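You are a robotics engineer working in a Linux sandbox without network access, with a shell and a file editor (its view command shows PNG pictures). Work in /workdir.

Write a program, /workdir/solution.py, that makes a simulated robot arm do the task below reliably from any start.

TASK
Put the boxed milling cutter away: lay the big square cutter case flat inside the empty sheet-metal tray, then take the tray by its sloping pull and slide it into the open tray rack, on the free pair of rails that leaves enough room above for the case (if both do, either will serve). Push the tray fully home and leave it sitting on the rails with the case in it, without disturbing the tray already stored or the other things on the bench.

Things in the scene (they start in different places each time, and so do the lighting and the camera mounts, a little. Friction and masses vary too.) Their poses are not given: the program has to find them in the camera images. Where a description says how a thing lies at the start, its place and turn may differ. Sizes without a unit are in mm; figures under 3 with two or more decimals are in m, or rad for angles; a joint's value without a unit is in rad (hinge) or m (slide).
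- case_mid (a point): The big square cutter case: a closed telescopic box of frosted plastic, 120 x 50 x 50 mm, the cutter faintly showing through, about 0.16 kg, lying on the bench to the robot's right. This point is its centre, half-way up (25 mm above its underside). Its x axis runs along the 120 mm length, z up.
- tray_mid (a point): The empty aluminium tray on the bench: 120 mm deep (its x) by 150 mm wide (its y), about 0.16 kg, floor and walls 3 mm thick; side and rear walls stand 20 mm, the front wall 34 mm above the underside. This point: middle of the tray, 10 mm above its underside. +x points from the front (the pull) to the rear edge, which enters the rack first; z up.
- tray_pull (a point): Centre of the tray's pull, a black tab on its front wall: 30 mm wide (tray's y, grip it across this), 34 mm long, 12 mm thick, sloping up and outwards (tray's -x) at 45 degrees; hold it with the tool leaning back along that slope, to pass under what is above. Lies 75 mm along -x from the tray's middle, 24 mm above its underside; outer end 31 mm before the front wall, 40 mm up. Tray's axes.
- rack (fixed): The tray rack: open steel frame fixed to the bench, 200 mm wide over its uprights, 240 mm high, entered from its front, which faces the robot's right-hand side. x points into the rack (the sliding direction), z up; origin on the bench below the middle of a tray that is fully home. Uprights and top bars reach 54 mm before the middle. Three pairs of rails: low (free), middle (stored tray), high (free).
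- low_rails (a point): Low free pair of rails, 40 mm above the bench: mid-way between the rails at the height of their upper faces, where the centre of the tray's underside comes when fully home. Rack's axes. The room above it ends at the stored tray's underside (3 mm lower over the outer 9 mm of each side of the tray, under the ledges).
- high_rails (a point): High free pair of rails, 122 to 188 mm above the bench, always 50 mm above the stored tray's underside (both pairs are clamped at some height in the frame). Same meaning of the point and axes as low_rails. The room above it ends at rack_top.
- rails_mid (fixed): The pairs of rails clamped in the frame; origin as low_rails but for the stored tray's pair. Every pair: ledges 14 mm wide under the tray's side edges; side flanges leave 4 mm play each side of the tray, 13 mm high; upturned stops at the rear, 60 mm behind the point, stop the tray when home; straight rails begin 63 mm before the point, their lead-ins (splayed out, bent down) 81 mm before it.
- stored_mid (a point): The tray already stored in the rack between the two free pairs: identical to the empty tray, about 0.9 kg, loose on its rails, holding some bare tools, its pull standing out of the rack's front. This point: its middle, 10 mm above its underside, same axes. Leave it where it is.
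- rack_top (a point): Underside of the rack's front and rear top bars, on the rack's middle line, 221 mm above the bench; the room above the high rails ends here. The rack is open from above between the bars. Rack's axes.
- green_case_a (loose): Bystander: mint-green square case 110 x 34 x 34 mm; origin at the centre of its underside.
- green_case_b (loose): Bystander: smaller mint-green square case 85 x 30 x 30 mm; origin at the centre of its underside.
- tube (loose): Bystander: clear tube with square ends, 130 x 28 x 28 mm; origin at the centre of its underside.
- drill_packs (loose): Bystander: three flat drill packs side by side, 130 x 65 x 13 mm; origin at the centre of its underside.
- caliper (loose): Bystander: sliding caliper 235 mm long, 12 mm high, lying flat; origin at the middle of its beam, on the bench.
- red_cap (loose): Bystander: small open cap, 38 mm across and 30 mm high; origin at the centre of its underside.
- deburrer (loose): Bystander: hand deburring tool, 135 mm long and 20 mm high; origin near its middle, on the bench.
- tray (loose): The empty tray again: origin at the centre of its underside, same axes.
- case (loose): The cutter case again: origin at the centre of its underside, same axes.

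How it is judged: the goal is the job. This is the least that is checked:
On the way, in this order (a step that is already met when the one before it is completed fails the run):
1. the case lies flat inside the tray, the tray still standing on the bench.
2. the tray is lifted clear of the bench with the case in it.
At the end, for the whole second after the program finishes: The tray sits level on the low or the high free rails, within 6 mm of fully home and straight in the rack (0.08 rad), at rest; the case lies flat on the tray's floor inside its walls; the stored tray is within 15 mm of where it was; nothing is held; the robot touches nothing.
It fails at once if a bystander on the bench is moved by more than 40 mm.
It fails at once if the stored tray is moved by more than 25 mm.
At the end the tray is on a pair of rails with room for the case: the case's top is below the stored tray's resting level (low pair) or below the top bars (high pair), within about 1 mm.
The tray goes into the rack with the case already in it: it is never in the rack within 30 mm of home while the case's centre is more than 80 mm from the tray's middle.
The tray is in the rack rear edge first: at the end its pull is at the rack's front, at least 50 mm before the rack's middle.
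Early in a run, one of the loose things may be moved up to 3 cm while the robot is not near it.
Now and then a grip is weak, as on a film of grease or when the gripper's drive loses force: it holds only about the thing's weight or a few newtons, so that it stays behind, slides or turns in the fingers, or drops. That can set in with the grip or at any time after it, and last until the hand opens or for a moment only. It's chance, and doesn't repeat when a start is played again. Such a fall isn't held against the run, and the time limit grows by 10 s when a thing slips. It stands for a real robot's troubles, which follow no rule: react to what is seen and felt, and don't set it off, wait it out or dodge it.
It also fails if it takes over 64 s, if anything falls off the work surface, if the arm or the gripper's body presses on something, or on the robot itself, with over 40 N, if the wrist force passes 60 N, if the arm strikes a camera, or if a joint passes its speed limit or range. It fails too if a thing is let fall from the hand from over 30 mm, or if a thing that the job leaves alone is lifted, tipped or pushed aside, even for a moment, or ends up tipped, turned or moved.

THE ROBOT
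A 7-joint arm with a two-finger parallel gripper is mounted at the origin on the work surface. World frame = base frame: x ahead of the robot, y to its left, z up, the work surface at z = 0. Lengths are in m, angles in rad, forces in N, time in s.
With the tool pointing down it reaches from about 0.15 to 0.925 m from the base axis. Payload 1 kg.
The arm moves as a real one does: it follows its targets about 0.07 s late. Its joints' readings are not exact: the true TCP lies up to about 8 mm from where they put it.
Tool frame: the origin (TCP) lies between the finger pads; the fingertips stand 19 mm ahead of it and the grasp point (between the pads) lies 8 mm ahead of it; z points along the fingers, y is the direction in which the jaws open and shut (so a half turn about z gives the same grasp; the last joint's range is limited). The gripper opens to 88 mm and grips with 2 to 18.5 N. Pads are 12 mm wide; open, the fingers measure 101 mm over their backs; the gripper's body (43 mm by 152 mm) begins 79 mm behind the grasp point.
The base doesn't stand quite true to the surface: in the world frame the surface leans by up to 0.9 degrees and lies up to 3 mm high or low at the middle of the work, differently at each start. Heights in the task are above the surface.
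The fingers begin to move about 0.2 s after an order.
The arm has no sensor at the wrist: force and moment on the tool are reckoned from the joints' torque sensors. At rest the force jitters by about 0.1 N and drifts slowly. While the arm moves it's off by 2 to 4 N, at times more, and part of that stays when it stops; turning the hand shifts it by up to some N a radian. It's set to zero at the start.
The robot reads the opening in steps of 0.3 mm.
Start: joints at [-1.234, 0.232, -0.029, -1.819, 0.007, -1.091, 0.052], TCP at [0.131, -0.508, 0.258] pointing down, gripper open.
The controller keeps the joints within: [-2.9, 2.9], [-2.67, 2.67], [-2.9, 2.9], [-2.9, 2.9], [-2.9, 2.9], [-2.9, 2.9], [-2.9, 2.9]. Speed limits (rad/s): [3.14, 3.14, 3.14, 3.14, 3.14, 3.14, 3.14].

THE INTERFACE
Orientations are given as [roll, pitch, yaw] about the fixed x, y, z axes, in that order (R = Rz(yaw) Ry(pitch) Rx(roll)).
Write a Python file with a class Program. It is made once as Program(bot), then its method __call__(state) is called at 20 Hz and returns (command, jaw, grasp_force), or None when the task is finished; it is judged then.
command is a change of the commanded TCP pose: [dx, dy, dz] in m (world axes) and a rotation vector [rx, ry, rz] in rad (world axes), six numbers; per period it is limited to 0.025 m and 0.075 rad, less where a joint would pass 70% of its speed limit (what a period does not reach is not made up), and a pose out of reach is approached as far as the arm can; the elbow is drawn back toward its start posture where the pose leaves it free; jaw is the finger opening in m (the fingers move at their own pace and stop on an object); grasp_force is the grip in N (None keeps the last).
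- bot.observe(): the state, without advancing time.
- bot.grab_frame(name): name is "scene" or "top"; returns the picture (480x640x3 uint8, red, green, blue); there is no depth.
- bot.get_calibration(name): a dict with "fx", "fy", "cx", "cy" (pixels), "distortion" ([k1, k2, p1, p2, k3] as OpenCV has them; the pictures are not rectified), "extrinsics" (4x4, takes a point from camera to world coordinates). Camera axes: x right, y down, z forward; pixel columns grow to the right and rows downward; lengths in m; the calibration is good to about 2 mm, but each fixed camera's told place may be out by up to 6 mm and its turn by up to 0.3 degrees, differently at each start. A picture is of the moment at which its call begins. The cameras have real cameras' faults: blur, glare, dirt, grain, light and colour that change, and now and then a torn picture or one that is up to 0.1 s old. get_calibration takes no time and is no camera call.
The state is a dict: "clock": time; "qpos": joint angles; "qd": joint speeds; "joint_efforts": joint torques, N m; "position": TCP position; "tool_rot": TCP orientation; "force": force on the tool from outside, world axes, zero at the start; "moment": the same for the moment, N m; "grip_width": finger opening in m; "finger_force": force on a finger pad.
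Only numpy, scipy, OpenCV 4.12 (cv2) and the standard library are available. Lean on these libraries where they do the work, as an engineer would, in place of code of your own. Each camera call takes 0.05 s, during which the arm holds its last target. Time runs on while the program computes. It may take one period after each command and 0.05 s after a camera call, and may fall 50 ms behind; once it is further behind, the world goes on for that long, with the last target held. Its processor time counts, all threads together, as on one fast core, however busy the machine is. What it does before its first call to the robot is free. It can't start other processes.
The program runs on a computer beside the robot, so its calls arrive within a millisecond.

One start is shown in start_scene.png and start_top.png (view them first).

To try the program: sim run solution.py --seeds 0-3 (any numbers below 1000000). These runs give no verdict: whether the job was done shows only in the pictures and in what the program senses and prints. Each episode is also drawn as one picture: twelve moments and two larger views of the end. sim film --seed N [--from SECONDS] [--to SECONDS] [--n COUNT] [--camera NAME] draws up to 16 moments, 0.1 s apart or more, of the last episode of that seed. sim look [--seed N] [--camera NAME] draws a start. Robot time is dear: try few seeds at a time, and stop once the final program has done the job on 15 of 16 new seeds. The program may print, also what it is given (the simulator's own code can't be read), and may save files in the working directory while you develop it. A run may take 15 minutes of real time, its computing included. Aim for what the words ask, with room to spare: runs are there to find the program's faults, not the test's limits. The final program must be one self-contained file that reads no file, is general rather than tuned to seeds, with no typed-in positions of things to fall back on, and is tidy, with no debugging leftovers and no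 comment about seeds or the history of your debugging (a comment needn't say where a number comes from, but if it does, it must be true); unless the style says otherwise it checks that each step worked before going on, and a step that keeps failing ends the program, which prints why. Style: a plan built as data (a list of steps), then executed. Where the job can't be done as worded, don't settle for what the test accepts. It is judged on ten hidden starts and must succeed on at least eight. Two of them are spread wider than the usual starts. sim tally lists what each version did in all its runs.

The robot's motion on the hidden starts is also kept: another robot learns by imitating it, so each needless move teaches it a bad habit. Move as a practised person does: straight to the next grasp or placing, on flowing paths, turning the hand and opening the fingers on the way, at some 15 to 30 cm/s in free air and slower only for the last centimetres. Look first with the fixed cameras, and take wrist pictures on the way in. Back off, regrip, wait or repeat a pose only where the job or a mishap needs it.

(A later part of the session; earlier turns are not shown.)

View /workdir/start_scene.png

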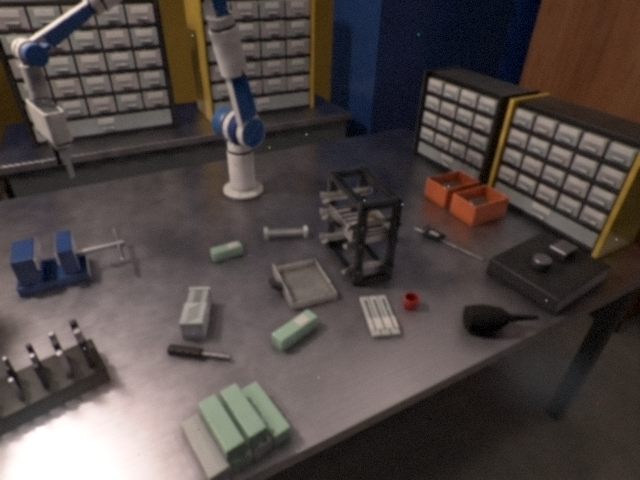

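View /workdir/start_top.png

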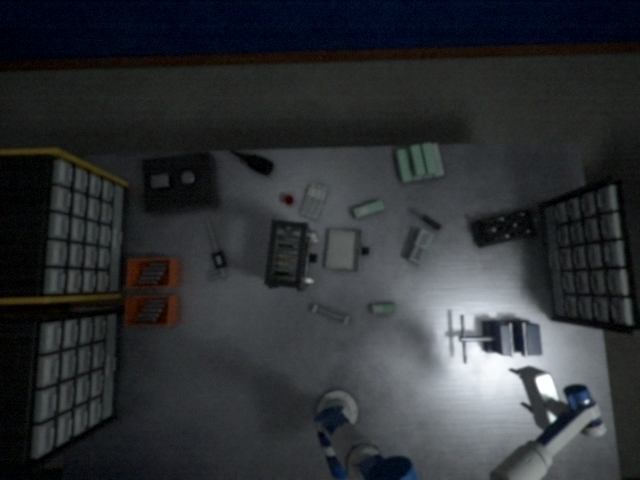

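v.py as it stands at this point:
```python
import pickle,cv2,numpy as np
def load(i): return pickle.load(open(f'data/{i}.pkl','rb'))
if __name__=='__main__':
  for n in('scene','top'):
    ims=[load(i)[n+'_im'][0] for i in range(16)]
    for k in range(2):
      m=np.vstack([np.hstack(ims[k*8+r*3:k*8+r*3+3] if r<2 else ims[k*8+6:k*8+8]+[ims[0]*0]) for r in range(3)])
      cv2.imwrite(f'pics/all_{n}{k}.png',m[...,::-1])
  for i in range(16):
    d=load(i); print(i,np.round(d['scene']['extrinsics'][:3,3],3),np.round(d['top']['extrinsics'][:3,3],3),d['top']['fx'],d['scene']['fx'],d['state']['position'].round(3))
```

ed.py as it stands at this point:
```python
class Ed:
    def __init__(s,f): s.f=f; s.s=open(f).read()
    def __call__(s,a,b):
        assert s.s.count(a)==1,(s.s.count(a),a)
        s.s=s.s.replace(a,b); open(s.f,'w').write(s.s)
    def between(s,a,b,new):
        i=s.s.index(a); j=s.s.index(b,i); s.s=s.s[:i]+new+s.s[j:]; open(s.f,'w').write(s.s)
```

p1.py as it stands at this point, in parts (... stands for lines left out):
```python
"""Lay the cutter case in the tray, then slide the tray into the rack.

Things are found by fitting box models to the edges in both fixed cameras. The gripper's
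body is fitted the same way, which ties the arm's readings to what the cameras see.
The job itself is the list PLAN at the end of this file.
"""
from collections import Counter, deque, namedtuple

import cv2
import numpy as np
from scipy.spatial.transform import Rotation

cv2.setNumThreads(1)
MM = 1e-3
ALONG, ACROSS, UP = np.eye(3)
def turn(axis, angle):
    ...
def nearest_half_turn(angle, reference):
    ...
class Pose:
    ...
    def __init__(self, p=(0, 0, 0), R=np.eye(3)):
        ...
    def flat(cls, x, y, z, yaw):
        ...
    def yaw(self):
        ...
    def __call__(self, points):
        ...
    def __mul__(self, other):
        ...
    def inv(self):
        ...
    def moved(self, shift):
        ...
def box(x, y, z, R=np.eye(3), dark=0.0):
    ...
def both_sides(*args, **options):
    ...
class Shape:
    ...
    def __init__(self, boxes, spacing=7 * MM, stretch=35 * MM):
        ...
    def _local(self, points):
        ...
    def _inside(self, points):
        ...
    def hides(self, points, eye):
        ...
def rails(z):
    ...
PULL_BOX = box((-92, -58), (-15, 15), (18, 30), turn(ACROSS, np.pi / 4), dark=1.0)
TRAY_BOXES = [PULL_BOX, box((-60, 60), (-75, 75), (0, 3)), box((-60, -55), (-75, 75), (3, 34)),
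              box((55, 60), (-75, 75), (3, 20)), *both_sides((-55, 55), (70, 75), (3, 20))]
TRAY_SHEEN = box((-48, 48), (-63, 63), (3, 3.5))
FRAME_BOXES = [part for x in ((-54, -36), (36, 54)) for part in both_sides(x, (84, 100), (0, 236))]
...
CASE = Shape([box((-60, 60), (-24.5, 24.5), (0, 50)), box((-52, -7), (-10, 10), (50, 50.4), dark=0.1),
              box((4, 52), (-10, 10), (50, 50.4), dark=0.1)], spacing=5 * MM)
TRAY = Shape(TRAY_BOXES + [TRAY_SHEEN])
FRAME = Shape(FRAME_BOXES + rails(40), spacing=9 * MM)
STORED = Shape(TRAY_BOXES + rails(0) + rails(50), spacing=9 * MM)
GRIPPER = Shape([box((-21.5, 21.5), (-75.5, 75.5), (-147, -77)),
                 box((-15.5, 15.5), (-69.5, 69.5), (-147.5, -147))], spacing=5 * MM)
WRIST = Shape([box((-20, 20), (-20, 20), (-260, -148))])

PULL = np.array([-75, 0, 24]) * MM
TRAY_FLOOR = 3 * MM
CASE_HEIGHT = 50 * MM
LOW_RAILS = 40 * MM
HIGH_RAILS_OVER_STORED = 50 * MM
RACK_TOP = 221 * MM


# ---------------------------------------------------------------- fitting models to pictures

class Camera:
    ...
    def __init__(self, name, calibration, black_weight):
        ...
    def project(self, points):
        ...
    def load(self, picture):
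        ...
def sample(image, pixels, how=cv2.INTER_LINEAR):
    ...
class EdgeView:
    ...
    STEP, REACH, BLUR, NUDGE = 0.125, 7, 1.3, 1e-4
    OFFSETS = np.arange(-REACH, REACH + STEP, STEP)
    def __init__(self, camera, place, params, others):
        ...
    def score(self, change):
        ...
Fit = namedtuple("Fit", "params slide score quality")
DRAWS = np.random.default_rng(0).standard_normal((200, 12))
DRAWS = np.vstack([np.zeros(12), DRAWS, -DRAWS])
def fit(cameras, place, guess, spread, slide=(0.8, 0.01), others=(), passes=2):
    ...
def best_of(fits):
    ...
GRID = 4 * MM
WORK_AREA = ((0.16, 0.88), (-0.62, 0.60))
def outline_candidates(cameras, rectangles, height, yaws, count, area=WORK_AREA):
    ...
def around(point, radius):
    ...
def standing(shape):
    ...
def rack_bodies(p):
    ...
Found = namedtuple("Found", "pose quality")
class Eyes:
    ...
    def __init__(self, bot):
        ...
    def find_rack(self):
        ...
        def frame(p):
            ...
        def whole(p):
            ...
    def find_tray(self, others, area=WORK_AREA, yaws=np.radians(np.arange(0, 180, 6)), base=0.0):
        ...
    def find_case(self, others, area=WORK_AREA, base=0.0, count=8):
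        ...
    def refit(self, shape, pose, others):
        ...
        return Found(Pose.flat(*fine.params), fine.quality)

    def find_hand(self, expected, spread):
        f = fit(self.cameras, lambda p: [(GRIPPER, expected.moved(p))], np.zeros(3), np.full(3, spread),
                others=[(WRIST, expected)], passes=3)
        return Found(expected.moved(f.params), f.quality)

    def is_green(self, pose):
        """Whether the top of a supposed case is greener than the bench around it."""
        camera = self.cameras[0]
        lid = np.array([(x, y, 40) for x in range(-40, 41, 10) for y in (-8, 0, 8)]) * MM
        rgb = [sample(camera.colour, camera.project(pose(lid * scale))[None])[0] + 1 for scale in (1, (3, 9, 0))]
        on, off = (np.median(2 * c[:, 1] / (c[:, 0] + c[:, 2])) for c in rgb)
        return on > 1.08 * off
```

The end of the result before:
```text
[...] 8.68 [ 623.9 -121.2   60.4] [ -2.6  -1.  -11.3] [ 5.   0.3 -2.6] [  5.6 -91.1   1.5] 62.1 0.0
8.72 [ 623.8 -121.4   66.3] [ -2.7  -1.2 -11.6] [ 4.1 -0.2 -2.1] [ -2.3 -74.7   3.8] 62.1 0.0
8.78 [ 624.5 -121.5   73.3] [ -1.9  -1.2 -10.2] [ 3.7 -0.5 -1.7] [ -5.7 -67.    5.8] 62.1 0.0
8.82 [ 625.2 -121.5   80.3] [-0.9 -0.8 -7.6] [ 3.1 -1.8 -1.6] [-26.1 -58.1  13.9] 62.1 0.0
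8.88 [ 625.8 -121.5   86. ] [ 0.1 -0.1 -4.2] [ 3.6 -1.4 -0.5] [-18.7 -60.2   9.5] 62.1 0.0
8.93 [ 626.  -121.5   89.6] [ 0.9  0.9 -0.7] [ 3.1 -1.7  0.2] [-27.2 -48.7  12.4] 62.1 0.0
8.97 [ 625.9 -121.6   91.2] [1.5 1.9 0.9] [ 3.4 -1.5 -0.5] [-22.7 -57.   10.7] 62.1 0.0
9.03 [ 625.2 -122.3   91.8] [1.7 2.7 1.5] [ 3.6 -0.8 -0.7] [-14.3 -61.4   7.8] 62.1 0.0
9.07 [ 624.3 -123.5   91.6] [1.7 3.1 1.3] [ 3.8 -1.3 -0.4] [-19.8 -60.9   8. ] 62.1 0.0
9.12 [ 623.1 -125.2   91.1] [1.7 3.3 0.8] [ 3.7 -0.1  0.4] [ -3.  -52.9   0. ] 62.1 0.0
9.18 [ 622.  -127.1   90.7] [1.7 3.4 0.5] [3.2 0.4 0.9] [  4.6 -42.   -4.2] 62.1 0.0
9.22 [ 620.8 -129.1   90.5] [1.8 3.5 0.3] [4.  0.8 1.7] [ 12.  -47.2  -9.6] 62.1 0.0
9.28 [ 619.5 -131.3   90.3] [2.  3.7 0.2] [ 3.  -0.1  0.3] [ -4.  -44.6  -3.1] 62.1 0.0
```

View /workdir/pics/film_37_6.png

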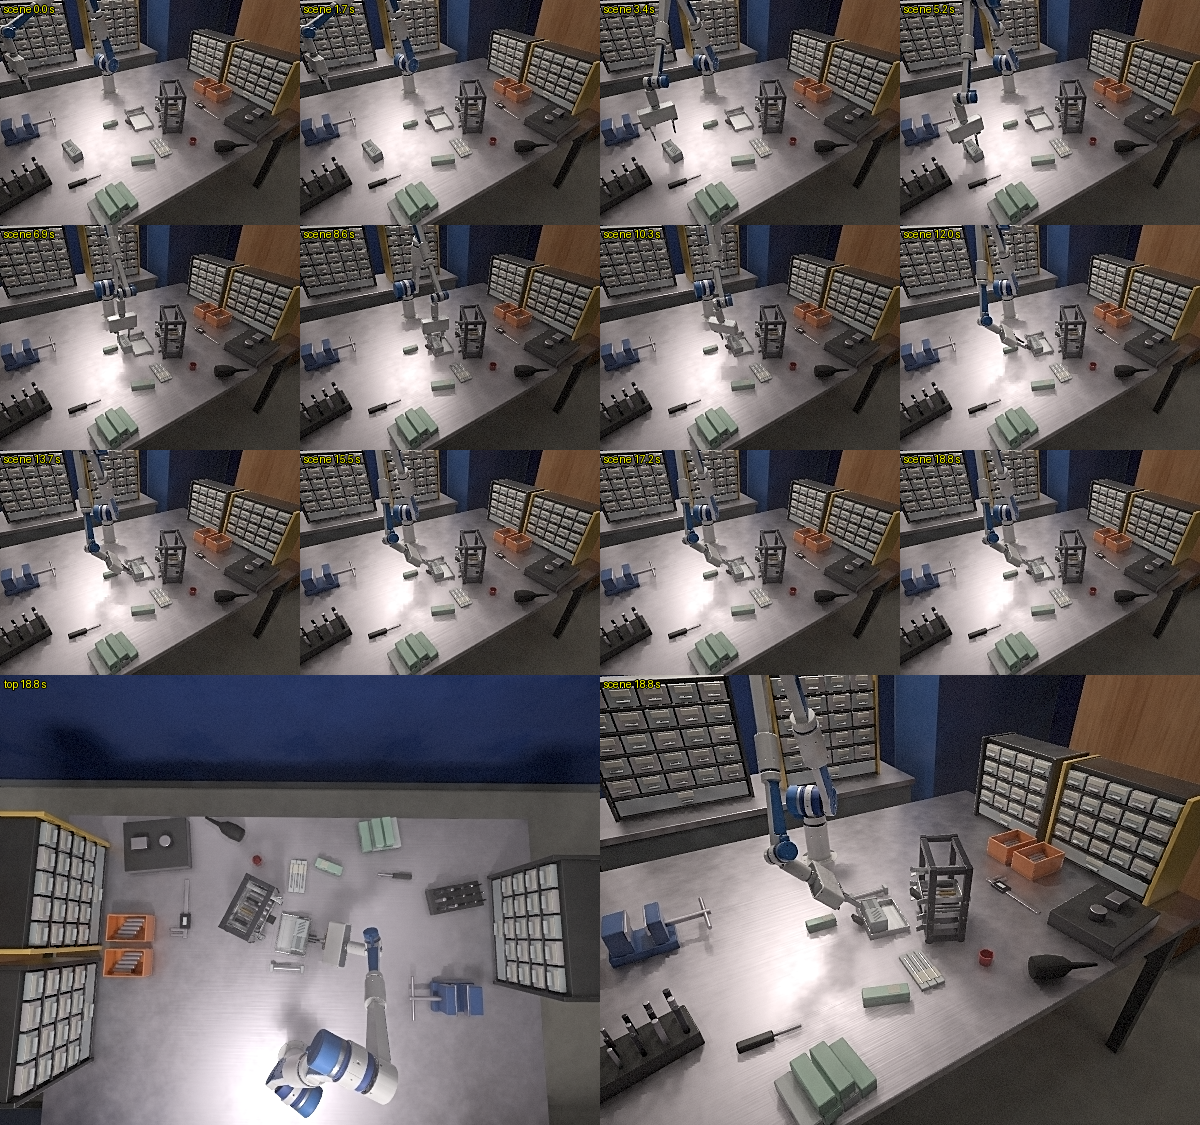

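```bash
cd /workdir; cat > t19.py <<'E'
from v import *
R=[]
for i in range(32):
    d=load(i)
    for n in('top','scene'):
        g=np.array([cv2.GaussianBlur(np.float32(f).mean(2),(0,0),1.5) for f in d[n+'_im']]); g/=g.mean((1,2),keepdims=True); m=np.median(g,0)
        for k in range(5):
            r=np.abs(g[k]-m).mean(1); R.append((r.max()/np.median(np.abs(g-m).mean(2)),i,n,k,r.argmax(),[np.array_equal(d[n+'_im'][k],d[n+'_im'][k-1])],np.round(cv2.phaseCorrelate(g[k],m)[0],2)))
R.sort(key=lambda r:-r[0])
for r in R[:12]: print(r)
print(np.abs([r[-1] for r in R]).max(0))
ims=[]
for r in R[:4]:
    f=np.float32(load(r[1])[r[2]+'_im']); ims.append(np.vstack([f[r[3]],128+4*(f[r[3]]-np.median(f,0))]))
cv2.imwrite('pics/a.png',np.hstack(ims).clip(0,255)[...,::-1])
E
python3 t19.py
```

View /workdir/pics/a.png

```text
(np.float32(6.994907), 16, 'top', 2, np.int64(100), [False], array([-0., -0.]))
(np.float32(6.6695814), 5, 'scene', 3, np.int64(479), [False], array([-0.01,  0.  ]))
(np.float32(6.617269), 16, 'top', 0, np.int64(101), [False], array([-0.01, -0.  ]))
(np.float32(6.600574), 15, 'top', 3, np.int64(14), [False], array([ 0.01, -0.02]))
(np.float32(5.615507), 17, 'scene', 4, np.int64(0), [False], array([-0.01, -0.03]))
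(np.float32(5.540727), 16, 'top', 1, np.int64(97), [False], array([-0.01, -0.  ]))
(np.float32(5.451443), 16, 'top', 4, np.int64(61), [False], array([-0.01, -0.  ]))
(np.float32(5.2943044), 26, 'top', 0, np.int64(280), [False], array([-0.  ,  0.01]))
(np.float32(4.8642893), 6, 'top', 0, np.int64(322), [False], array([-0.  ,  0.01]))
(np.float32(4.8532014), 5, 'top', 0, np.int64(392), [False], array([-0.01, -0.01]))
(np.float32(4.642996), 15, 'top', 4, np.int64(90), [False], array([ 0.  , -0.01]))
(np.float32(4.6210504), 12, 'top', 3, np.int64(39), [False], array([0.01, 0.  ]))
[0.03 0.03]
[ WARN:0@4.201] global loadsave.cpp:1063 imwrite_ Unsupported depth image for selected encoder is fallbacked to CV_8U.
```

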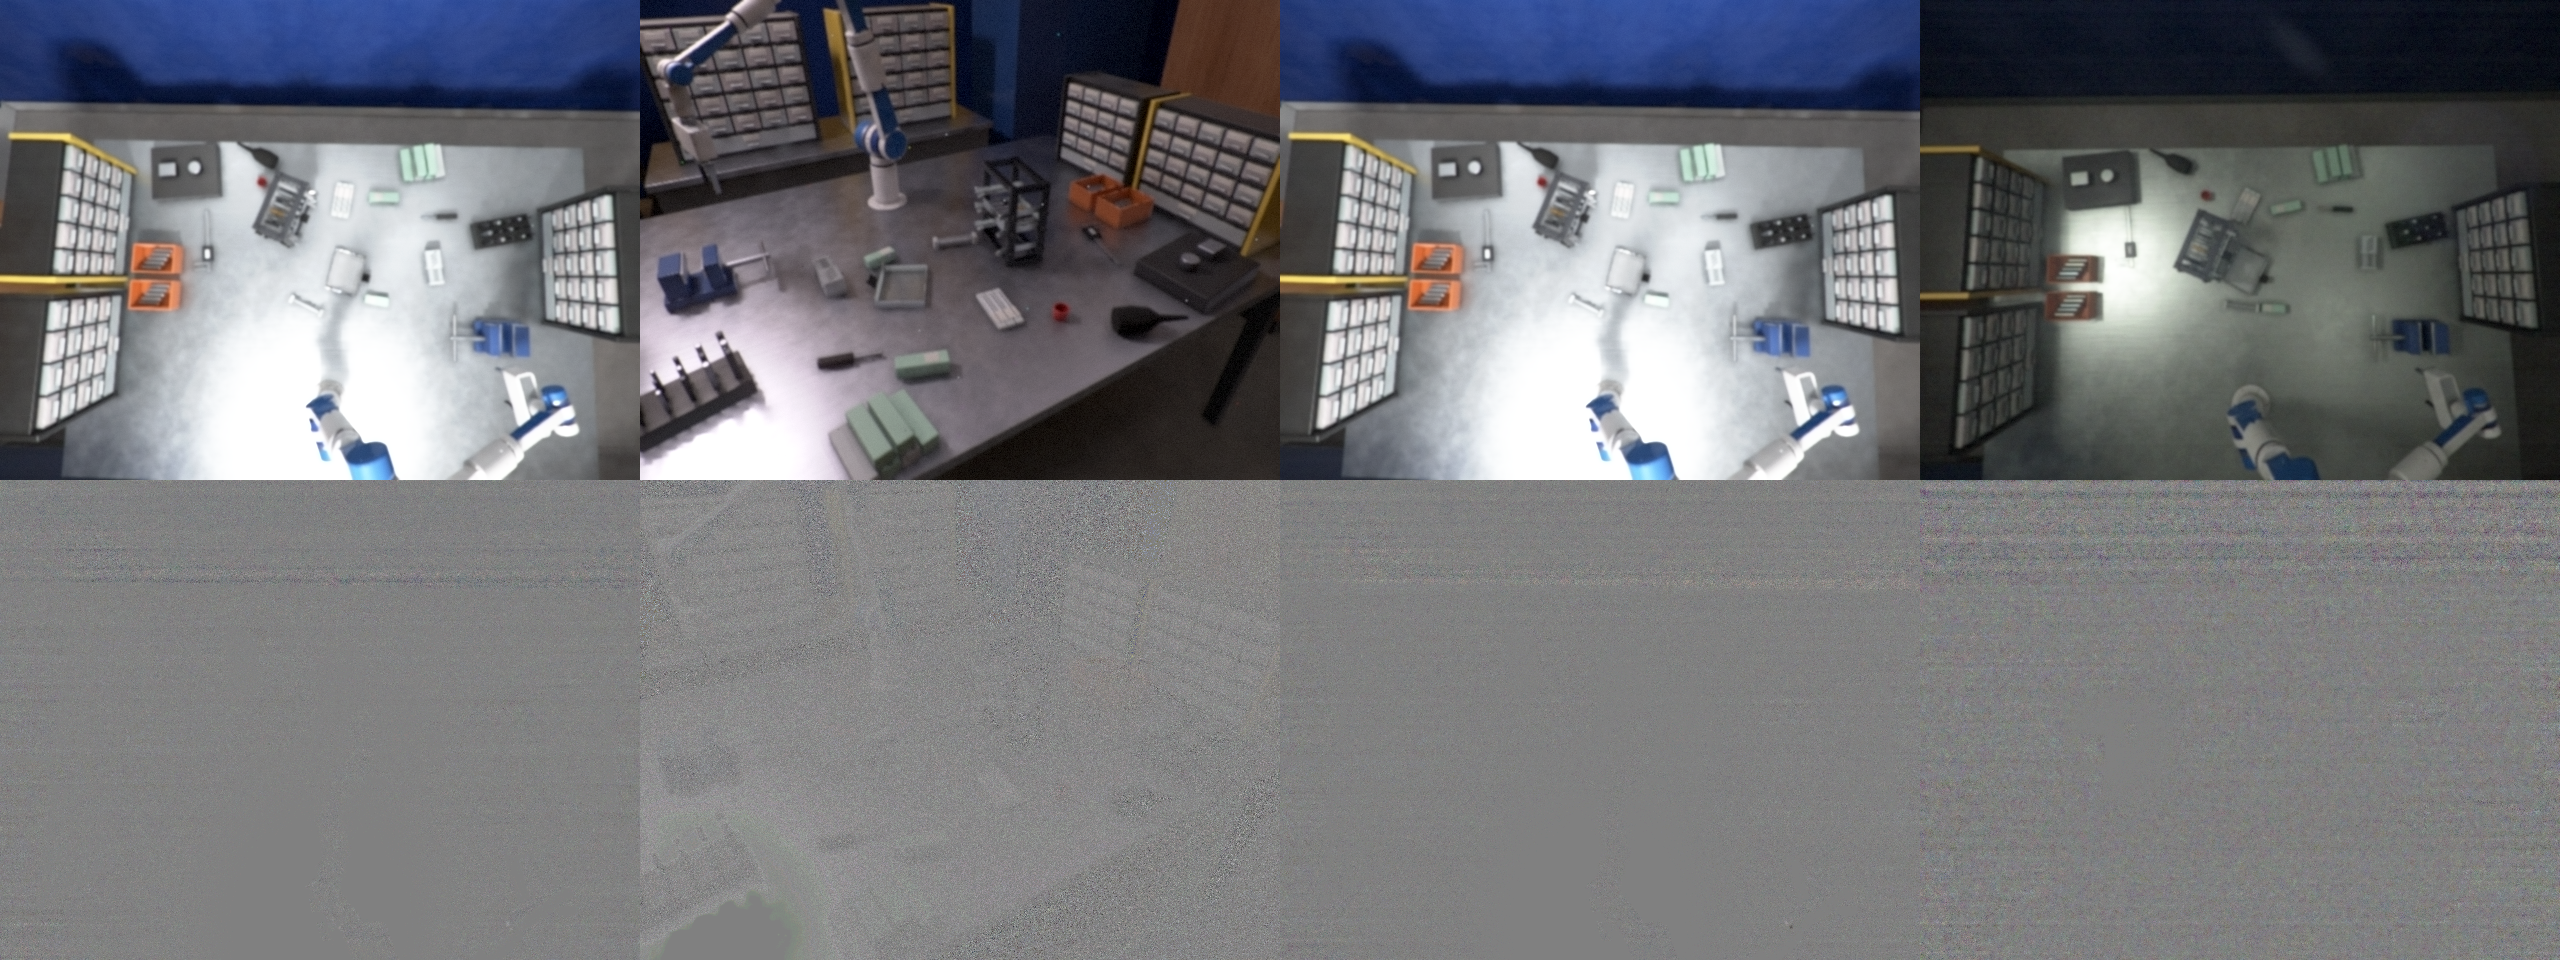

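```bash
cd /workdir; export OMP_NUM_THREADS=1 OPENBLAS_NUM_THREADS=1
python3 - <<'E'
from ed import Ed
R=Ed('p1.py')
R("    def is_green(",'''    def fit_loaded_tray(self, tray, case_in_tray, others, spread=0.003):
        """The standing tray and the case in it together, given to a few millimetres."""
        def place(p):
            pose = tray * Pose.flat(*p[:4])
            return [(TRAY, pose), (CASE, pose * case_in_tray.moved((p[4], p[5], 0)))]

        f = fit(self.cameras, place, np.zeros(6), (spread, spread, 0.003, 0.02, 0.004, 0.004), others=others)
        return Found(place(f.params)[0][1], f.quality)

    def fit_held_tray(self, expected, case_in_tray, others):
        """The tray in the fingers, where it may have slid or swung down about the pull."""
        def place(p):
            pose = expected * Pose(PULL + (p[0], 0, p[1]), turn(ACROSS, p[2])) * Pose(-PULL)
            return [(TRAY, pose), (CASE, pose * case_in_tray.moved((p[3], 0, 0)))]

        slid_back = CASE_AT_REAR - case_in_tray.p[0]
        starts = [(0.0, 0), (0.12, 0), (0.27, 0), (0.42, slid_back), (0.62, slid_back)]
        rough = max((fit(self.cameras, place, (0, 0, swing, slide), (0.003, 0.003, 0.06, 0.006),
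                         others=others, passes=1) for swing, slide in starts), key=lambda f: f.quality)
        f = fit(self.cameras, place, rough.params, (0.002, 0.002, 0.03, 0.004), others=others, passes=1)
        return Found(place(f.params)[0][1], f.quality)

    def fit_held_case(self, expected, others):
        """The case in the fingers, where it may have slid or tilted."""
        def place(p):
            return [(CASE, expected * Pose((p[0], 0, p[1] + CASE_HEIGHT), turn(ACROSS, p[2])) * Pose(-CASE_HEIGHT * UP))]

        f = fit(self.cameras, place, np.zeros(3), (0.004, 0.004, 0.04), others=others)
        return Found(place(f.params)[0][1], f.quality)

    def fit_tray_on_rails(self, home, case_in_tray, depths, others):
        """The loaded tray on the rails, trying the given distances from home."""
        def place(p):
            pose = home * Pose.flat(*p)
            return [(TRAY, pose), (CASE, pose * case_in_tray)]

        f = max((fit(self.cameras, place, (x, 0, 0, 0), (0.006, 0.002, 0.002, 0.015), others=others, passes=1)
                 for x in depths), key=lambda f: f.quality)
        return Found(place(f.params)[0][1], f.quality)

    def is_green(''')
R("LOW_RAILS = 40","CASE_AT_REAR = 32 * MM              # the case's centre along the tray, against its rear wall\nLOW_RAILS = 40")
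R("from collections import Counter, deque, namedtuple","from collections import Counter, namedtuple")
E
cat > p3.py <<'E'


# ---------------------------------------------------------------- the job

GRIP_FORCE = 18.5
FIRM_GRIP = 15.0
CASE_WIDTH = 50 * MM
PULL_WIDTH = 30 * MM
CASE_GRIP_HEIGHT = 57 * MM          # TCP over the case's underside: the fingertips clear the front wall
CASE_HOVER = 48 * MM                # the case's underside over the bench when carried
CASE_PLACE = -29 * MM               # close to the front wall, where it least loads the grip on the pull
PULL_SLOPE = np.pi / 4
DOWN_THE_PULL = np.array([np.sin(PULL_SLOPE), 0, -np.cos(PULL_SLOPE)])
PULL_GRIP = PULL - 3.8 * MM * DOWN_THE_PULL     # fingertips at the front wall: the whole pull is held
PULL_STANDOFF = 43 * MM
TRAY_SAG = 0.035                    # how far the loaded tray gives in a firm grip
TRAY_HOVER = 50 * MM
RACK_CLEAR = -103 * MM              # in front of the lead-ins and of the stored tray's pull
ENTRY_HEIGHT = 7 * MM
TRAY_CORNERS = np.array([(x, y, 0) for x in (-60, 60) for y in (-75, 75)]) * MM
RIGHT_HAND_SIDE = (WORK_AREA[0], (WORK_AREA[1][0], 0.05))
MAX_FAILURES = 3


class Mishap(Exception):
    """A step did not do what it should."""


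def require(condition, complaint):
    if not condition:
        raise Mishap(complaint)


class Job:
    """The steps of the job. Each is a generator that yields once per control period."""

    def __init__(self, bot):
        self.bot = bot
        self.eyes = Eyes(bot)
        self.arm = Arm(bot.observe())
        self.rack = self.home = self.tray = self.case = None
        self.scenery = []
        self.case_in_tray = None        # its pose in the tray, once it lies well there
        self.tray_on_rails = False
        self.held_width = None          # of what the fingers hold
        self.grip = None                # the held tray's pose in the hand

    # ---- waiting, feeling and looking

    @property
    def force(self):
        return self.arm.state["force"]

    def tick(self):
        yield
        if self.held_width and self.arm.state["grip_width"] < self.held_width - 6 * MM:
            self.held_width = None
            raise Mishap("it slipped out of the fingers")

    def wait(self, seconds, stop=lambda: False):
        """Let time pass. Halts the arm and returns True as soon as stop() holds."""
        end = self.arm.time + seconds - 1e-6
        while self.arm.time < end:
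            yield from self.tick()
            if stop():
                self.arm.halt()
                return True
        return False

    def finish(self, stop=lambda: False, early=0.0):
        return (yield from self.wait(self.arm.time_left - early, stop))

    def settle(self):
        yield from self.finish()
        for _ in range(6):
            before = self.arm.reading.p
            yield from self.tick()
            if np.linalg.norm(self.arm.reading.p - before) < 1.2 * MM:
                break

    def pushed(self, direction, newtons):
        """A test for the force on the tool having grown along a direction."""
        before = self.force
        return lambda: (self.force - before) @ direction > newtons

    def look(self, frames=1):
        for camera in self.eyes.cameras:
            pictures = [self.bot.grab_frame(camera.name) for _ in range(frames)]
            camera.load(np.mean(pictures, axis=0, dtype=np.float32))
        self.arm.update(self.bot.observe())

    def obstructions(self):
        return [(GRIPPER, self.arm.hand), (WRIST, self.arm.hand)]

    def look_at_hand(self, spread=5 * MM):
        """Come to rest, take pictures, and learn from them where the hand really is."""
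        yield from self.settle()
        self.look()
        self.arm.resync()
        hand = self.eyes.find_hand(self.arm.hand, spread)
        require(hand.quality > 0.25, "the gripper can't be made out")
        self.arm.offset = hand.pose.p - self.arm.reading.p

    def close_on(self, width):
        """Wait for the closing fingers to meet a thing of this width."""
        for _ in range(24):
            yield from self.tick()
            if self.arm.state["finger_force"] > FIRM_GRIP:
                break
        require(abs(self.arm.state["grip_width"] - width) < 4 * MM, "the fingers missed it")
        self.held_width = width

    def open_to(self, width):
        self.held_width, self.arm.jaw = None, width
        for _ in range(16):
            yield from self.tick()
            if self.arm.state["grip_width"] > width - 4 * MM:
                break

    def grip_is_weak(self):
        return self.arm.state["finger_force"] < FIRM_GRIP

    def holding(self, tray):
        """The target that puts the held tray at a level pose."""
        hand = tray * self.grip.inv()
        return np.r_[hand.p, tray.yaw, np.arctan2(hand.R[:, 2] @ tray.R[:, 0], -hand.R[2, 2])]

    def at_pull(self, standoff):
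        return np.r_[self.tray(PULL_GRIP - standoff * DOWN_THE_PULL), self.tray.yaw, PULL_SLOPE]

    def over_case(self, height):
        return np.r_[self.case(height * UP), nearest_half_turn(self.case.yaw, self.tray.yaw + np.pi / 2), 0]

    # ---- the steps

    def survey(self):
        self.look(frames=2)
        rack, stored = self.eyes.find_rack()
        require(rack.quality > 0.33, "no rack in sight")
        scenery = rack_bodies((*rack.pose.p, rack.pose.yaw, stored))
        tray = self.eyes.find_tray(scenery)
        require(tray.quality > 0.42, "no tray in sight")
        case = self.eyes.find_case(scenery + [(TRAY, tray.pose)], RIGHT_HAND_SIDE)
        require(case.quality > 0.45, "no cutter case in sight")
        high = stored + HIGH_RAILS_OVER_STORED
        room = {LOW_RAILS: stored - 3 * MM - LOW_RAILS, high: RACK_TOP - high}
        self.rack, self.tray, self.case, self.scenery = rack.pose, tray.pose, case.pose, scenery
        self.home = self.rack.moved(max(room, key=room.get) * UP)
        self.arm.offset[2] = self.case.p[2]
        yield

    def reach_for_case(self):
        self.arm.jaw = 82 * MM
        self.arm.to(self.over_case(CASE_HEIGHT + FINGERTIPS + 25 * MM))
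        yield from self.look_at_hand(spread=8 * MM)
        case = self.eyes.find_case(self.obstructions(), around(self.case.p, 0.11), self.case.p[2], count=2)
        require(case.quality > 0.4 and np.linalg.norm(case.pose.p - self.case.p) < 45 * MM,
                "the case is no longer there")
        self.case = case.pose

    def grip_case(self):
        arm = self.arm
        change = self.over_case(CASE_GRIP_HEIGHT) - arm.goal
        aside = arm.by(change * (1, 1, 0, 1, 1))
        arm.by(change[2] * UP, accel=0.8, delay=max(0.0, aside - 0.3))
        blocked = self.pushed(UP, 10)
        require(not (yield from self.finish(blocked, early=0.1)), "a finger struck something")
        arm.jaw = 0.0
        if self.tray_is_in_view():
            yield from self.wait(0.1)
            self.look()
            yield from self.update_tray()
        yield from self.close_on(CASE_WIDTH)

    def tray_is_in_view(self):
        return np.linalg.norm((self.tray.p - self.arm.hand.p)[:2]) > 0.11

    def update_tray(self):
        tray = self.eyes.find_tray(self.obstructions(), around(self.tray.p, 0.14),
                                   self.tray.yaw + np.radians(np.arange(-30, 31, 6)), self.tray.p[2])
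        if tray.quality > 0.42 and np.linalg.norm(tray.pose.p - self.tray.p) < 45 * MM:
            self.tray = tray.pose
        yield

    def carry_case(self):
        arm = self.arm
        over = self.tray((CASE_PLACE + 6 * MM, 0, CASE_HOVER + CASE_GRIP_HEIGHT))
        lift = arm.by((over[2] - arm.goal[2]) * UP, accel=0.9)
        arm.to(np.r_[over, self.tray.yaw + np.pi / 2, 0], delay=0.6 * lift)
        yield from self.look_at_hand()

    def lay_case(self):
        arm, tray = self.arm, self.tray
        expected = Pose.flat(*(arm.hand.p - CASE_GRIP_HEIGHT * UP), tray.yaw + np.pi / 2)
        case = self.eyes.fit_held_case(expected, self.obstructions()).pose
        error = tray.inv()(case.p) - (CASE_PLACE + 6 * MM, 0, TRAY_FLOOR)
        arm.by(-error * (1, 1, 0) @ tray.R.T, duration=0.35)
        descent = arm.by((5 * MM - error[2]) * UP, accel=0.6, delay=0.05)
        arm.by((-6 * MM * ALONG - 9 * MM * UP) @ tray.R.T, duration=0.6, delay=0.75 * descent)
        start = arm.hand.p[2]
        touched = self.pushed(UP, 6.5)
        yield from self.wait(arm.time_left + 0.1, touched)
        require(error[2] - (start - arm.hand.p[2]) < 9 * MM, "the case caught on the tray's wall")
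        yield from self.open_to(CASE_WIDTH + 10 * MM)
        self.case_in_tray = Pose.flat(CASE_PLACE, 0, TRAY_FLOOR, np.pi / 2)
        yield from self.wait(0.7 * arm.by(32 * MM * UP, accel=0.9))

    def reach_for_pull(self):
        arm = self.arm
        swing = arm.to(self.at_pull(PULL_STANDOFF + 40 * MM))
        approach = self.tray.R @ DOWN_THE_PULL * 40 * MM
        arm.by(approach, duration=0.8, delay=max(0.0, swing - 0.7))
        yield from self.wait(0.5 * swing)
        arm.jaw = PULL_WIDTH + 18 * MM
        yield from self.look_at_hand()
        others = self.obstructions() + (self.scenery if self.tray_on_rails else [])
        tray = self.eyes.fit_loaded_tray(self.tray, self.case_in_tray, others, spread=5 * MM)
        require(tray.quality > 0.42, "the tray is not where it was")
        self.tray = tray.pose
        if not self.tray_on_rails:
            yield
            self.check_case_in_tray(others)
            require(self.case_in_tray, "the case does not lie well in the tray")

    def check_case_in_tray(self, others):
        case = self.eyes.refit(CASE, self.tray * self.case_in_tray, others + [(TRAY, self.tray)])
        self.note_case(case)

    def note_case(self, case):
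        """Keep a sighting of the case, and judge whether it lies flat at the front of the tray."""
        self.case = case.pose
        inside = self.tray.inv() * case.pose
        x, y, z = inside.p
        skew = nearest_half_turn(inside.yaw, np.pi / 2) - np.pi / 2
        well = (case.quality > 0.35 and abs(x - CASE_PLACE) < 13 * MM and abs(y) < 17 * MM
                and abs(z - TRAY_FLOOR) < 8 * MM and abs(skew) < 0.25)
        self.case_in_tray = Pose.flat(x, y, TRAY_FLOOR, inside.yaw) if well else None

    def grip_pull(self):
        arm = self.arm
        change = self.at_pull(0) - arm.goal
        inward = self.tray.R @ DOWN_THE_PULL * PULL_STANDOFF
        aside = arm.by(change - np.r_[inward, 0, 0], accel=0.6)
        arm.by(inward, speed=0.1, delay=max(0.0, aside - 0.3))
        blocked = self.pushed(-inward / PULL_STANDOFF, 10)
        require(not (yield from self.finish(blocked, early=0.05)), "a finger struck something")
        arm.jaw = 0.0
        yield from self.close_on(PULL_WIDTH)
        self.tray = Pose.flat(*self.tray.p, arm.goal[3])
        self.grip = tool_pose(arm.goal).inv() * self.tray

    def lift_tray(self):
        arm = self.arm
        lift = arm.by(np.r_[TRAY_HOVER * UP, 0, TRAY_SAG], accel=0.5)
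        self.grip = self.grip * Pose(PULL, turn(ACROSS, TRAY_SAG)) * Pose(-PULL)
        too_near = self.rack.inv()(self.tray(TRAY_CORNERS))[:, 0].max() - RACK_CLEAR
        if too_near > 0:
            arm.by(-min(too_near, 28 * MM) * self.rack.R[:, 0], duration=0.55 * lift)
        require(not (yield from self.finish(self.grip_is_weak)), "the grip went weak")
        self.look()
        require(self.measure_swing() < 0.17, "the tray swung down in the fingers")

    def measure_swing(self):
        """Look how the tray hangs in the fingers; returns how far it has turned since it was gripped."""
        hand = self.arm.hand
        tray = self.eyes.fit_held_tray(hand * self.grip, self.case_in_tray, self.obstructions())
        self.grip = hand.inv() * tray.pose
        return self.holding(self.home)[4] - PULL_SLOPE

    def carry_tray(self):
        arm = self.arm
        entry = self.home * Pose((RACK_CLEAR - 60 * MM, 0, ENTRY_HEIGHT))
        start, end = arm.goal, self.holding(entry)
        path = [tool_pose(start + u * (end - start)) * self.grip for u in np.linspace(0, 1, 9)]
        too_near = max(self.rack.inv()(tray(TRAY_CORNERS))[:, 0].max() for tray in path) - RACK_CLEAR
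        travel = arm.to(end, speed=0.28, accel=0.6)
        if too_near > 4 * MM:
            for sign, delay in ((-1, 0.0), (1, travel / 2)):
                arm.by(sign * too_near * self.rack.R[:, 0], duration=travel / 2, delay=delay)
        yield from self.look_at_hand()
        require(self.measure_swing() < 0.25, "the tray swung down in the fingers")

    def slide_tray_in(self):
        arm, (along, across, _) = self.arm, self.rack.R.T
        left = -self.home.inv()((tool_pose(arm.goal) * self.grip).p)[0]
        if not self.tray_on_rails:
            arm.to(self.holding(self.home * Pose((-left, 0, ENTRY_HEIGHT))), accel=0.6)
        slide = arm.by((left - 8 * MM) * along, speed=0.14, accel=0.4, delay=max(0.0, arm.time_left - 0.4))
        if not self.tray_on_rails:
            arm.by(-ENTRY_HEIGHT * UP * 0.75, duration=0.2 * slide, delay=arm.time_left - 0.64 * slide)
            arm.by(-ENTRY_HEIGHT * UP * 0.25, duration=0.3 * slide, delay=arm.time_left - 0.3 * slide)
        arm.by(18 * MM * along, duration=1.0, delay=arm.time_left - 0.35)
        yield from self.wait(0.2)
        free = self.force

        def depth():
            return self.home.inv()((arm.hand * self.grip).p)[0]

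        def stopped():
            load = self.force - free
            for axis, allowed in ((across, 4.0), (UP, 7.0)):
                excess = load @ axis - np.clip(load @ axis, -allowed, allowed)
                arm.nudge(axis * np.clip(0.1 * excess, -0.7, 0.7) * MM)
            self.tray_on_rails |= depth() > -45 * MM
            return -load @ along > (8.0 if depth() > -10 * MM else 14.0)

        require((yield from self.wait(arm.time_left + 0.1, stopped)), "the tray met no stop")
        require(depth() > -8 * MM, "the tray jammed on its way in")

    def let_go(self):
        self.arm.by(-1.5 * MM * self.rack.R[:, 0])
        yield from self.open_to(PULL_WIDTH + 18 * MM)
        self.arm.by(-self.rack.R @ DOWN_THE_PULL * 60 * MM, accel=0.8)
        yield from self.settle()
        self.look()
        tray = self.eyes.fit_tray_on_rails(self.home, self.case_in_tray, (0, -0.012, -0.024),
                                           self.scenery + self.obstructions())
        require(self.home.inv()(tray.pose.p)[0] > -6 * MM, "the tray is not fully home")

    # ---- after a mishap

    def recover(self):
        """Get the hand clear, then look where everything lies now."""
        arm = self.arm
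        arm.halt()
        if self.rack is None:
            return
        if self.held_width == CASE_WIDTH:
            yield from self.take_case_aside()
            return
        if self.held_width == PULL_WIDTH and not self.tray_on_rails:
            yield from self.put_tray_back()
        yield from self.get_clear()
        self.look(frames=2)
        yield from self.find_things_again()

    def take_case_aside(self):
        arm = self.arm
        height = self.tray.p[2] + CASE_HOVER + CASE_GRIP_HEIGHT
        lift = arm.by((height - arm.goal[2]) * UP)
        arm.to(np.r_[self.tray((-0.16, 0, 0))[:2], height, arm.goal[3:]], delay=0.8 * lift)
        yield from self.settle()
        self.look()
        yield from self.update_tray()

    def put_tray_back(self):
        """Set the tray down where it was taken from: that spot is known to be free."""
        arm, along = self.arm, self.rack.R[:, 0]
        inside = self.rack.inv()((tool_pose(arm.goal) * self.grip)(TRAY_CORNERS))[:, 0].max() - RACK_CLEAR
        spot = self.at_pull(0)
        if np.linalg.norm((spot - arm.goal)[:2]) > 30 * MM:
            if inside > 0:
                arm.by(-inside * along, speed=0.15)
                yield from self.finish()
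            lowest = (tool_pose(arm.goal) * self.grip)(TRAY_CORNERS)[:, 2].min() - self.tray.p[2]
            rise = 40 * MM - lowest
            if rise > 0:
                arm.by(rise * UP, accel=0.6)
                yield from self.finish(early=0.15)
            arm.to(np.r_[spot[:2], arm.goal[2] + min(rise, 0), spot[3], arm.goal[4]], accel=0.6)
            yield from self.finish(early=0.1)
        arm.to(spot, speed=0.1)
        yield from self.finish(self.pushed(UP, 12))

    def get_clear(self):
        """Open the fingers and draw the hand back to where both cameras see the bench under it."""
        arm = self.arm
        heading, lean = arm.goal[3:]
        if lean > PULL_SLOPE / 2:
            yield from self.open_to(PULL_WIDTH + 18 * MM)
            if not self.tray_on_rails and arm.goal[2] - self.tray.p[2] > 0.08:
                arm.by(-40 * MM * turn(UP, heading)[:, 0])
            else:
                arm.by(-60 * MM * turn(UP, heading) @ DOWN_THE_PULL)
        else:
            yield from self.open_to(82 * MM)
            lift = arm.by(max(0.0, self.tray.p[2] + 0.12 - arm.goal[2]) * UP)
            arm.by(-0.1 * self.rack.R[:, 0], delay=0.6 * lift)
        yield from self.settle()

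    def find_things_again(self):
        eyes, others = self.eyes, self.obstructions() + self.scenery
        yaws = self.tray.yaw + np.radians(np.arange(-60, 61, 6))
        tray = eyes.find_tray(others, WORK_AREA, yaws, self.tray.p[2])
        if self.tray_on_rails:
            racked = eyes.fit_tray_on_rails(self.home, self.case_in_tray, np.arange(-72, 1, 12) * MM, others)
            self.tray_on_rails = racked.quality > 0.75 * tray.quality
            if self.tray_on_rails:
                self.tray = racked.pose
                return
        require(tray.quality > 0.4, "no tray in sight")
        self.tray = tray.pose
        yield
        others = others + [(TRAY, self.tray)]
        sightings = [eyes.find_case(others, around(self.tray.p, 0.12), self.tray.p[2] + TRAY_FLOOR, count=3),
                     eyes.find_case(others, WORK_AREA, self.tray.p[2])]
        case = max(sightings, key=lambda found: found.quality)
        require(case.quality > 0.4, "no cutter case in sight")
        self.note_case(case)


# ---------------------------------------------------------------- the plan

Step = namedtuple("Step", "name action needed")


def case_to_fetch(job):
    return job.case_in_tray is None and job.held_width is None


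def case_to_lay(job):
    return job.case_in_tray is None


def tray_on_bench(job):
    return not job.tray_on_rails


def always(job):
    return True


PLAN = [
    Step("find the rack, the tray and the case", Job.survey, lambda job: job.rack is None),
    Step("reach for the case", Job.reach_for_case, case_to_fetch),
    Step("grip the case", Job.grip_case, case_to_fetch),
    Step("carry the case to the tray", Job.carry_case, case_to_lay),
    Step("lay the case in the tray", Job.lay_case, case_to_lay),
    Step("reach for the pull", Job.reach_for_pull, always),
    Step("grip the pull", Job.grip_pull, always),
    Step("lift the tray", Job.lift_tray, tray_on_bench),
    Step("carry the tray to the rails", Job.carry_tray, tray_on_bench),
    Step("slide the tray home", Job.slide_tray_in, always),
    Step("let go of the tray", Job.let_go, always),
]
RECOVERY = Step("look again", Job.recover, always)


def execute(job):
    """Run the plan. After a mishap, look again and go through the steps that are still needed."""
    failures = Counter()
    steps = list(PLAN)
    while steps:
        step = steps.pop(0)
        try:
            if step.needed(job):
                yield from step.action(job)
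        except Mishap as mishap:
            failures[step.name] += 1
            print(f"{job.arm.state['clock']:.1f} s, {step.name}: {mishap}")
            if failures[step.name] > MAX_FAILURES:
                print(f"Giving up: '{step.name}' keeps failing.")
                return
            steps = [RECOVERY, *PLAN]
    print("Done: the tray is home with the case in it.")


class Program:
    def __init__(self, bot):
        self.job = Job(bot)
        self.periods = execute(self.job)

    def __call__(self, state):
        arm = self.job.arm
        arm.update(state)
        for _ in self.periods:
            return arm.command(), arm.jaw, GRIP_FORCE
        return None
E
cat > dev.py <<'E'

import pickle,os,time
np.set_printoptions(linewidth=250,suppress=True,precision=1)
_P=Program; _ex=execute
def _wrap(name):
    f=getattr(Eyes,name)
    def g(self,*a,**k):
        self.depth=getattr(self,'depth',0)+1; r=f(self,*a,**k); self.depth-=1
        if self.depth: return r
        j=J[0]; F=r[0] if name=='find_rack' else r; P=F.pose; ex=''
        if name=='find_rack': ex='h %.0f'%(r[1]*1e3)
        if name=='find_hand': P=Pose(P.p-j.arm.reading.p)
        elif name in('fit_held_tray','fit_held_case','fit_loaded_tray','fit_tray_on_rails','refit'):
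            P=(a[1] if name=='refit' else a[0]).inv()*P; ex='pitch %.3f'%-P.R[2,0]
            if name=='fit_held_tray': P=Pose(P(PULL)-PULL)
        print('   %.1f'%j.arm.state['clock'],name,P.p*1e3,'%.2f q%.2f'%(P.yaw,F.quality),ex); L['fits'].append((len(L['shots'])-1,name,F.pose.p,F.pose.R))
        return r
    setattr(Eyes,name,g)
for n in 'find_rack find_tray find_case find_hand refit fit_loaded_tray fit_held_tray fit_held_case fit_tray_on_rails'.split(): _wrap(n)
J=[];L=dict(log=[],shots=[],fits=[])
_look=Job.look
def look(s,frames=1):
    _look(s,frames); L['shots'].append(([np.uint8(c.colour) for c in s.eyes.cameras],s.arm.state,s.arm.offset.copy()))
Job.look=look
_lg=Job.let_go
def lg(s):
    print('   %.1f stop at'%s.arm.state['clock'],s.home.inv()((s.arm.hand*s.grip).p)*1e3,'rails %.0f'%(s.home.p[2]*1e3),'q',s.arm.state['qpos']); yield from _lg(s)
PLAN[-1]=PLAN[-1]._replace(action=lg)
class Program(_P):
    def __init__(s,bot): super().__init__(bot); J.append(s.job); s.t0=None
    def __call__(s,st):
        j=s.job; L['log'].append((st,j.arm.at(j.arm.time)))
        r=super().__call__(st)
        if r is None:
            L['cams']=[(c.focal,c.centre,c.radial,c.pose.p,c.pose.R) for c in j.eyes.cameras]; L['home']=j.home and (j.home.p,j.home.R)
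            n='logs/r%d.pkl'%(time.time()*100%1e7); pickle.dump(L,open(n,'wb')); print('  ',n)
        elif 'FAULT' in globals(): r=FAULT(s,j,st,r)
        return r
E
cat > mk.sh <<'E'
cat p1.py p2.py p3.py > solution.py; cat solution.py dev.py > devrun.py
E
sh mk.sh; sim run devrun.py --seeds 3,4,6,13 2>&1 | cut -c1-200
```

```text
seed 3: ran (19.31 s, 1.81 s of it while the program computed)
  peaks (forces smoothed over 0.04 s; joint_speed as a share of its limit): {'wrist_N': 14.83, 'joint_speed': 0.23}
  printed:
       0.2 find_rack [453.2 281.8   0. ] 1.31 q0.61 h 103
       0.2 find_tray [592.  -70.8   0.1] 1.77 q0.90 
       0.2 find_case [ 401.8 -400.5   -3.7] -0.29 q1.01 
       3.5 find_hand [4.6 2.1 2.8] 0.00 q0.78 
       3.5 find_case [ 401.8 -399.7   -4.1] -0.29 q0.84 
       4.3 find_tray [592.3 -70.9  -0. ] 1.76 q0.86 
       6.9 find_hand [1.7 3.5 3.5] 0.00 q0.74 
       6.9 fit_held_case [-1.3 -0.   1.7] -0.00 q0.53 pitch -0.000
       10.8 find_hand [3.2 1.8 3.6] 0.00 q0.93 
       10.8 fit_loaded_tray [1.  0.2 0.3] 0.01 q0.81 pitch -0.000
       10.8 refit [-0.1 -1.2 -0.1] 0.01 q0.96 pitch -0.000
       12.7 fit_held_tray [ 1.2  0.  -0.6] 0.00 q0.75 pitch 0.001
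       14.7 find_hand [ 1.9 -0.   0.9] 0.00 q0.98 
       14.7 fit_held_tray [0.7 0.  2.6] 0.00 q0.88 pitch 0.006
       16.8 stop at [ 4.  -0.  -0.8] rails 153 q [-0.1  0.2  0.2 -2.3  1.2 -0.8  1. ]
       18.0 fit_tray_on_rails [-5.6  1.8 -1. ] 0.00 q1.06 pitch -0.000
    Done: the tray is home with the case in it.
       logs/r1985015.pkl
seed 4: ran (19.38 s, 1.78 s of it while the program computed)
  peaks (forces smoothed over 0.04 s; joint_speed as a share of its limit): {'wrist_N': 13.44, 'joint_speed': 0.23}
  printed:
       0.2 find_rack [536.1 295.8   0. ] 1.08 q0.58 h 124
       0.2 find_tray [635.2 -90.3  -3.9] 1.03 q0.92 
       0.2 find_case [ 430.9 -400.5   -3. ] -0.23 q0.97 
       3.7 find_hand [-3.4  5.6 -5.6] 0.00 q0.65 
       3.7 find_case [ 430.1 -400.8   -3.2] -0.23 q0.74 
       4.3 find_tray [635.2 -89.9  -3.8] 1.03 q0.91 
       6.8 find_hand [-4.1  6.5 -3.9] 0.00 q0.49 
       6.8 fit_held_case [ 3.2 -0.   0.5] 0.00 q0.37 pitch -0.006
       11.0 find_hand [-6.5  5.4 -1.1] 0.00 q0.68 
       11.0 fit_loaded_tray [-1.9 -0.5  0.2] 0.00 q0.83 pitch -0.000
       11.1 refit [-5.4 -1.6  0.9] -0.00 q0.61 pitch -0.000
       12.9 fit_held_tray [ 3.6  0.  -2.5] 0.00 q0.79 pitch -0.004
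       14.8 find_hand [-4.6  3.2  1.1] 0.00 q0.61 
       14.8 fit_held_tray [-0.6 -0.   4.8] 0.00 q0.77 pitch 0.035
       16.8 stop at [ 1.  -1.   0.2] rails 40 q [-0.1  0.5  0.2 -2.2  1.8 -0.6  0.5]
       18.1 fit_tray_on_rails [ 0.9  3.  -1.5] -0.01 q1.54 pitch -0.000
    Done: the tray is home with the case in it.
       logs/r1984928.pkl
seed 6: ran (18.97 s, 1.82 s of it while the program computed)
  peaks (forces smoothed over 0.04 s; joint_speed as a share of its limit): {'wrist_N': 9.55, 'joint_speed': 0.25}
  printed:
       0.2 find_rack [558.5 159.9   0. ] 1.12 q0.77 h 78
       0.2 find_tray [466.    8.8  -1.1] 1.39 q1.04 
       0.2 find_case [ 520.7 -399.3   -3.5] 0.22 q0.94 
       4.0 find_hand [ 3.3 -1.  -3.4] 0.00 q0.53 
       4.0 find_case [ 520.3 -399.6   -3.7] 0.23 q0.66 
       4.7 find_tray [466.8   8.8  -0.6] 1.39 q1.03 
       7.4 find_hand [-3.   1.6 -4.2] 0.00 q0.53 
       7.4 fit_held_case [-0.4  0.   3.2] -0.00 q0.49 pitch -0.002
       11.4 find_hand [-4.  -0.3  0.1] 0.00 q0.73 
       11.4 fit_loaded_tray [ 0.1  0.6 -0.8] 0.00 q0.94 pitch -0.000
       11.4 refit [-2.4 -4.2  0.8] -0.01 q0.75 pitch -0.000
       13.3 fit_held_tray [ 4.  -0.  -0.3] 0.00 q0.88 pitch 0.057
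       14.4 find_hand [-0.4  0.8  1.5] 0.00 q0.71 
       14.4 fit_held_tray [-1.2 -0.  -2.9] 0.00 q0.88 pitch -0.059
       16.4 stop at [ 0.9 -0.1 -1.8] rails 128 q [-0.4  0.3  0.2 -2.1  1.1 -0.8  1. ]
       17.6 fit_tray_on_rails [-1.1 -0.7  0.2] 0.00 q1.07 pitch -0.000
    Done: the tray is home with the case in it.
       logs/r1984870.pkl
seed 13: ran (18.59 s, 1.74 s of it while the program computed)
  peaks (forces smoothed over 0.04 s; joint_speed as a share of its limit): {'wrist_N': 14.52, 'joint_speed': 0.24}
  printed:
       0.2 find_rack [562.4 147.7   0. ] 1.16 q0.68 h 113
       0.2 find_tray [487.5  19.3   4.2] 1.10 q0.79 
       0.2 find_case [ 544.7 -430.5    0.7] -0.07 q0.85 
       4.1 find_hand [7.6 9.4 0.8] 0.00 q0.66 
       4.1 find_case [ 546.2 -429.7    1.4] -0.07 q0.59 
       4.8 find_tray [502.4  -1.8   5.8] 1.10 q0.69 
       7.6 find_hand [4.6 8.3 1.7] 0.00 q0.44 
       7.6 fit_held_case [ 2.5 -0.  -1. ] -0.00 q0.47 pitch -0.027
       11.8 find_hand [ 3.3  5.4 -3.2] 0.00 q0.88 
       11.8 fit_loaded_tray [ 0.9  2.  -4.1] 0.00 q0.75 pitch -0.000
       11.8 refit [-2.1  0.4 -1.5] -0.00 q0.75 pitch -0.000
       13.7 fit_held_tray [ 4.5  0.  -2.9] 0.00 q0.75 pitch 0.025
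       14.2 find_hand [ 3.9  5.5 -3.4] 0.00 q0.87 
       14.2 fit_held_tray [-0.9  0.  -0.1] 0.00 q0.75 pitch -0.004
       16.1 stop at [1.6 0.1 2.8] rails 40 q [-0.5  0.5  0.3 -2.1  1.2 -0.7  0.7]
       17.3 fit_tray_on_rails [1.1 1.  0.2] 0.00 q1.71 pitch -0.000
    Done: the tray is home with the case in it.
       logs/r1985034.pkl
seed 3 drawn, picture: /workdir/pics/film_41_3.png
seed 4 drawn, picture: /workdir/pics/film_41_4.png
seed 6 drawn, picture: /workdir/pics/film_41_6.png
seed 13 drawn, picture: /workdir/pics/film_41_13.png
4 run
```

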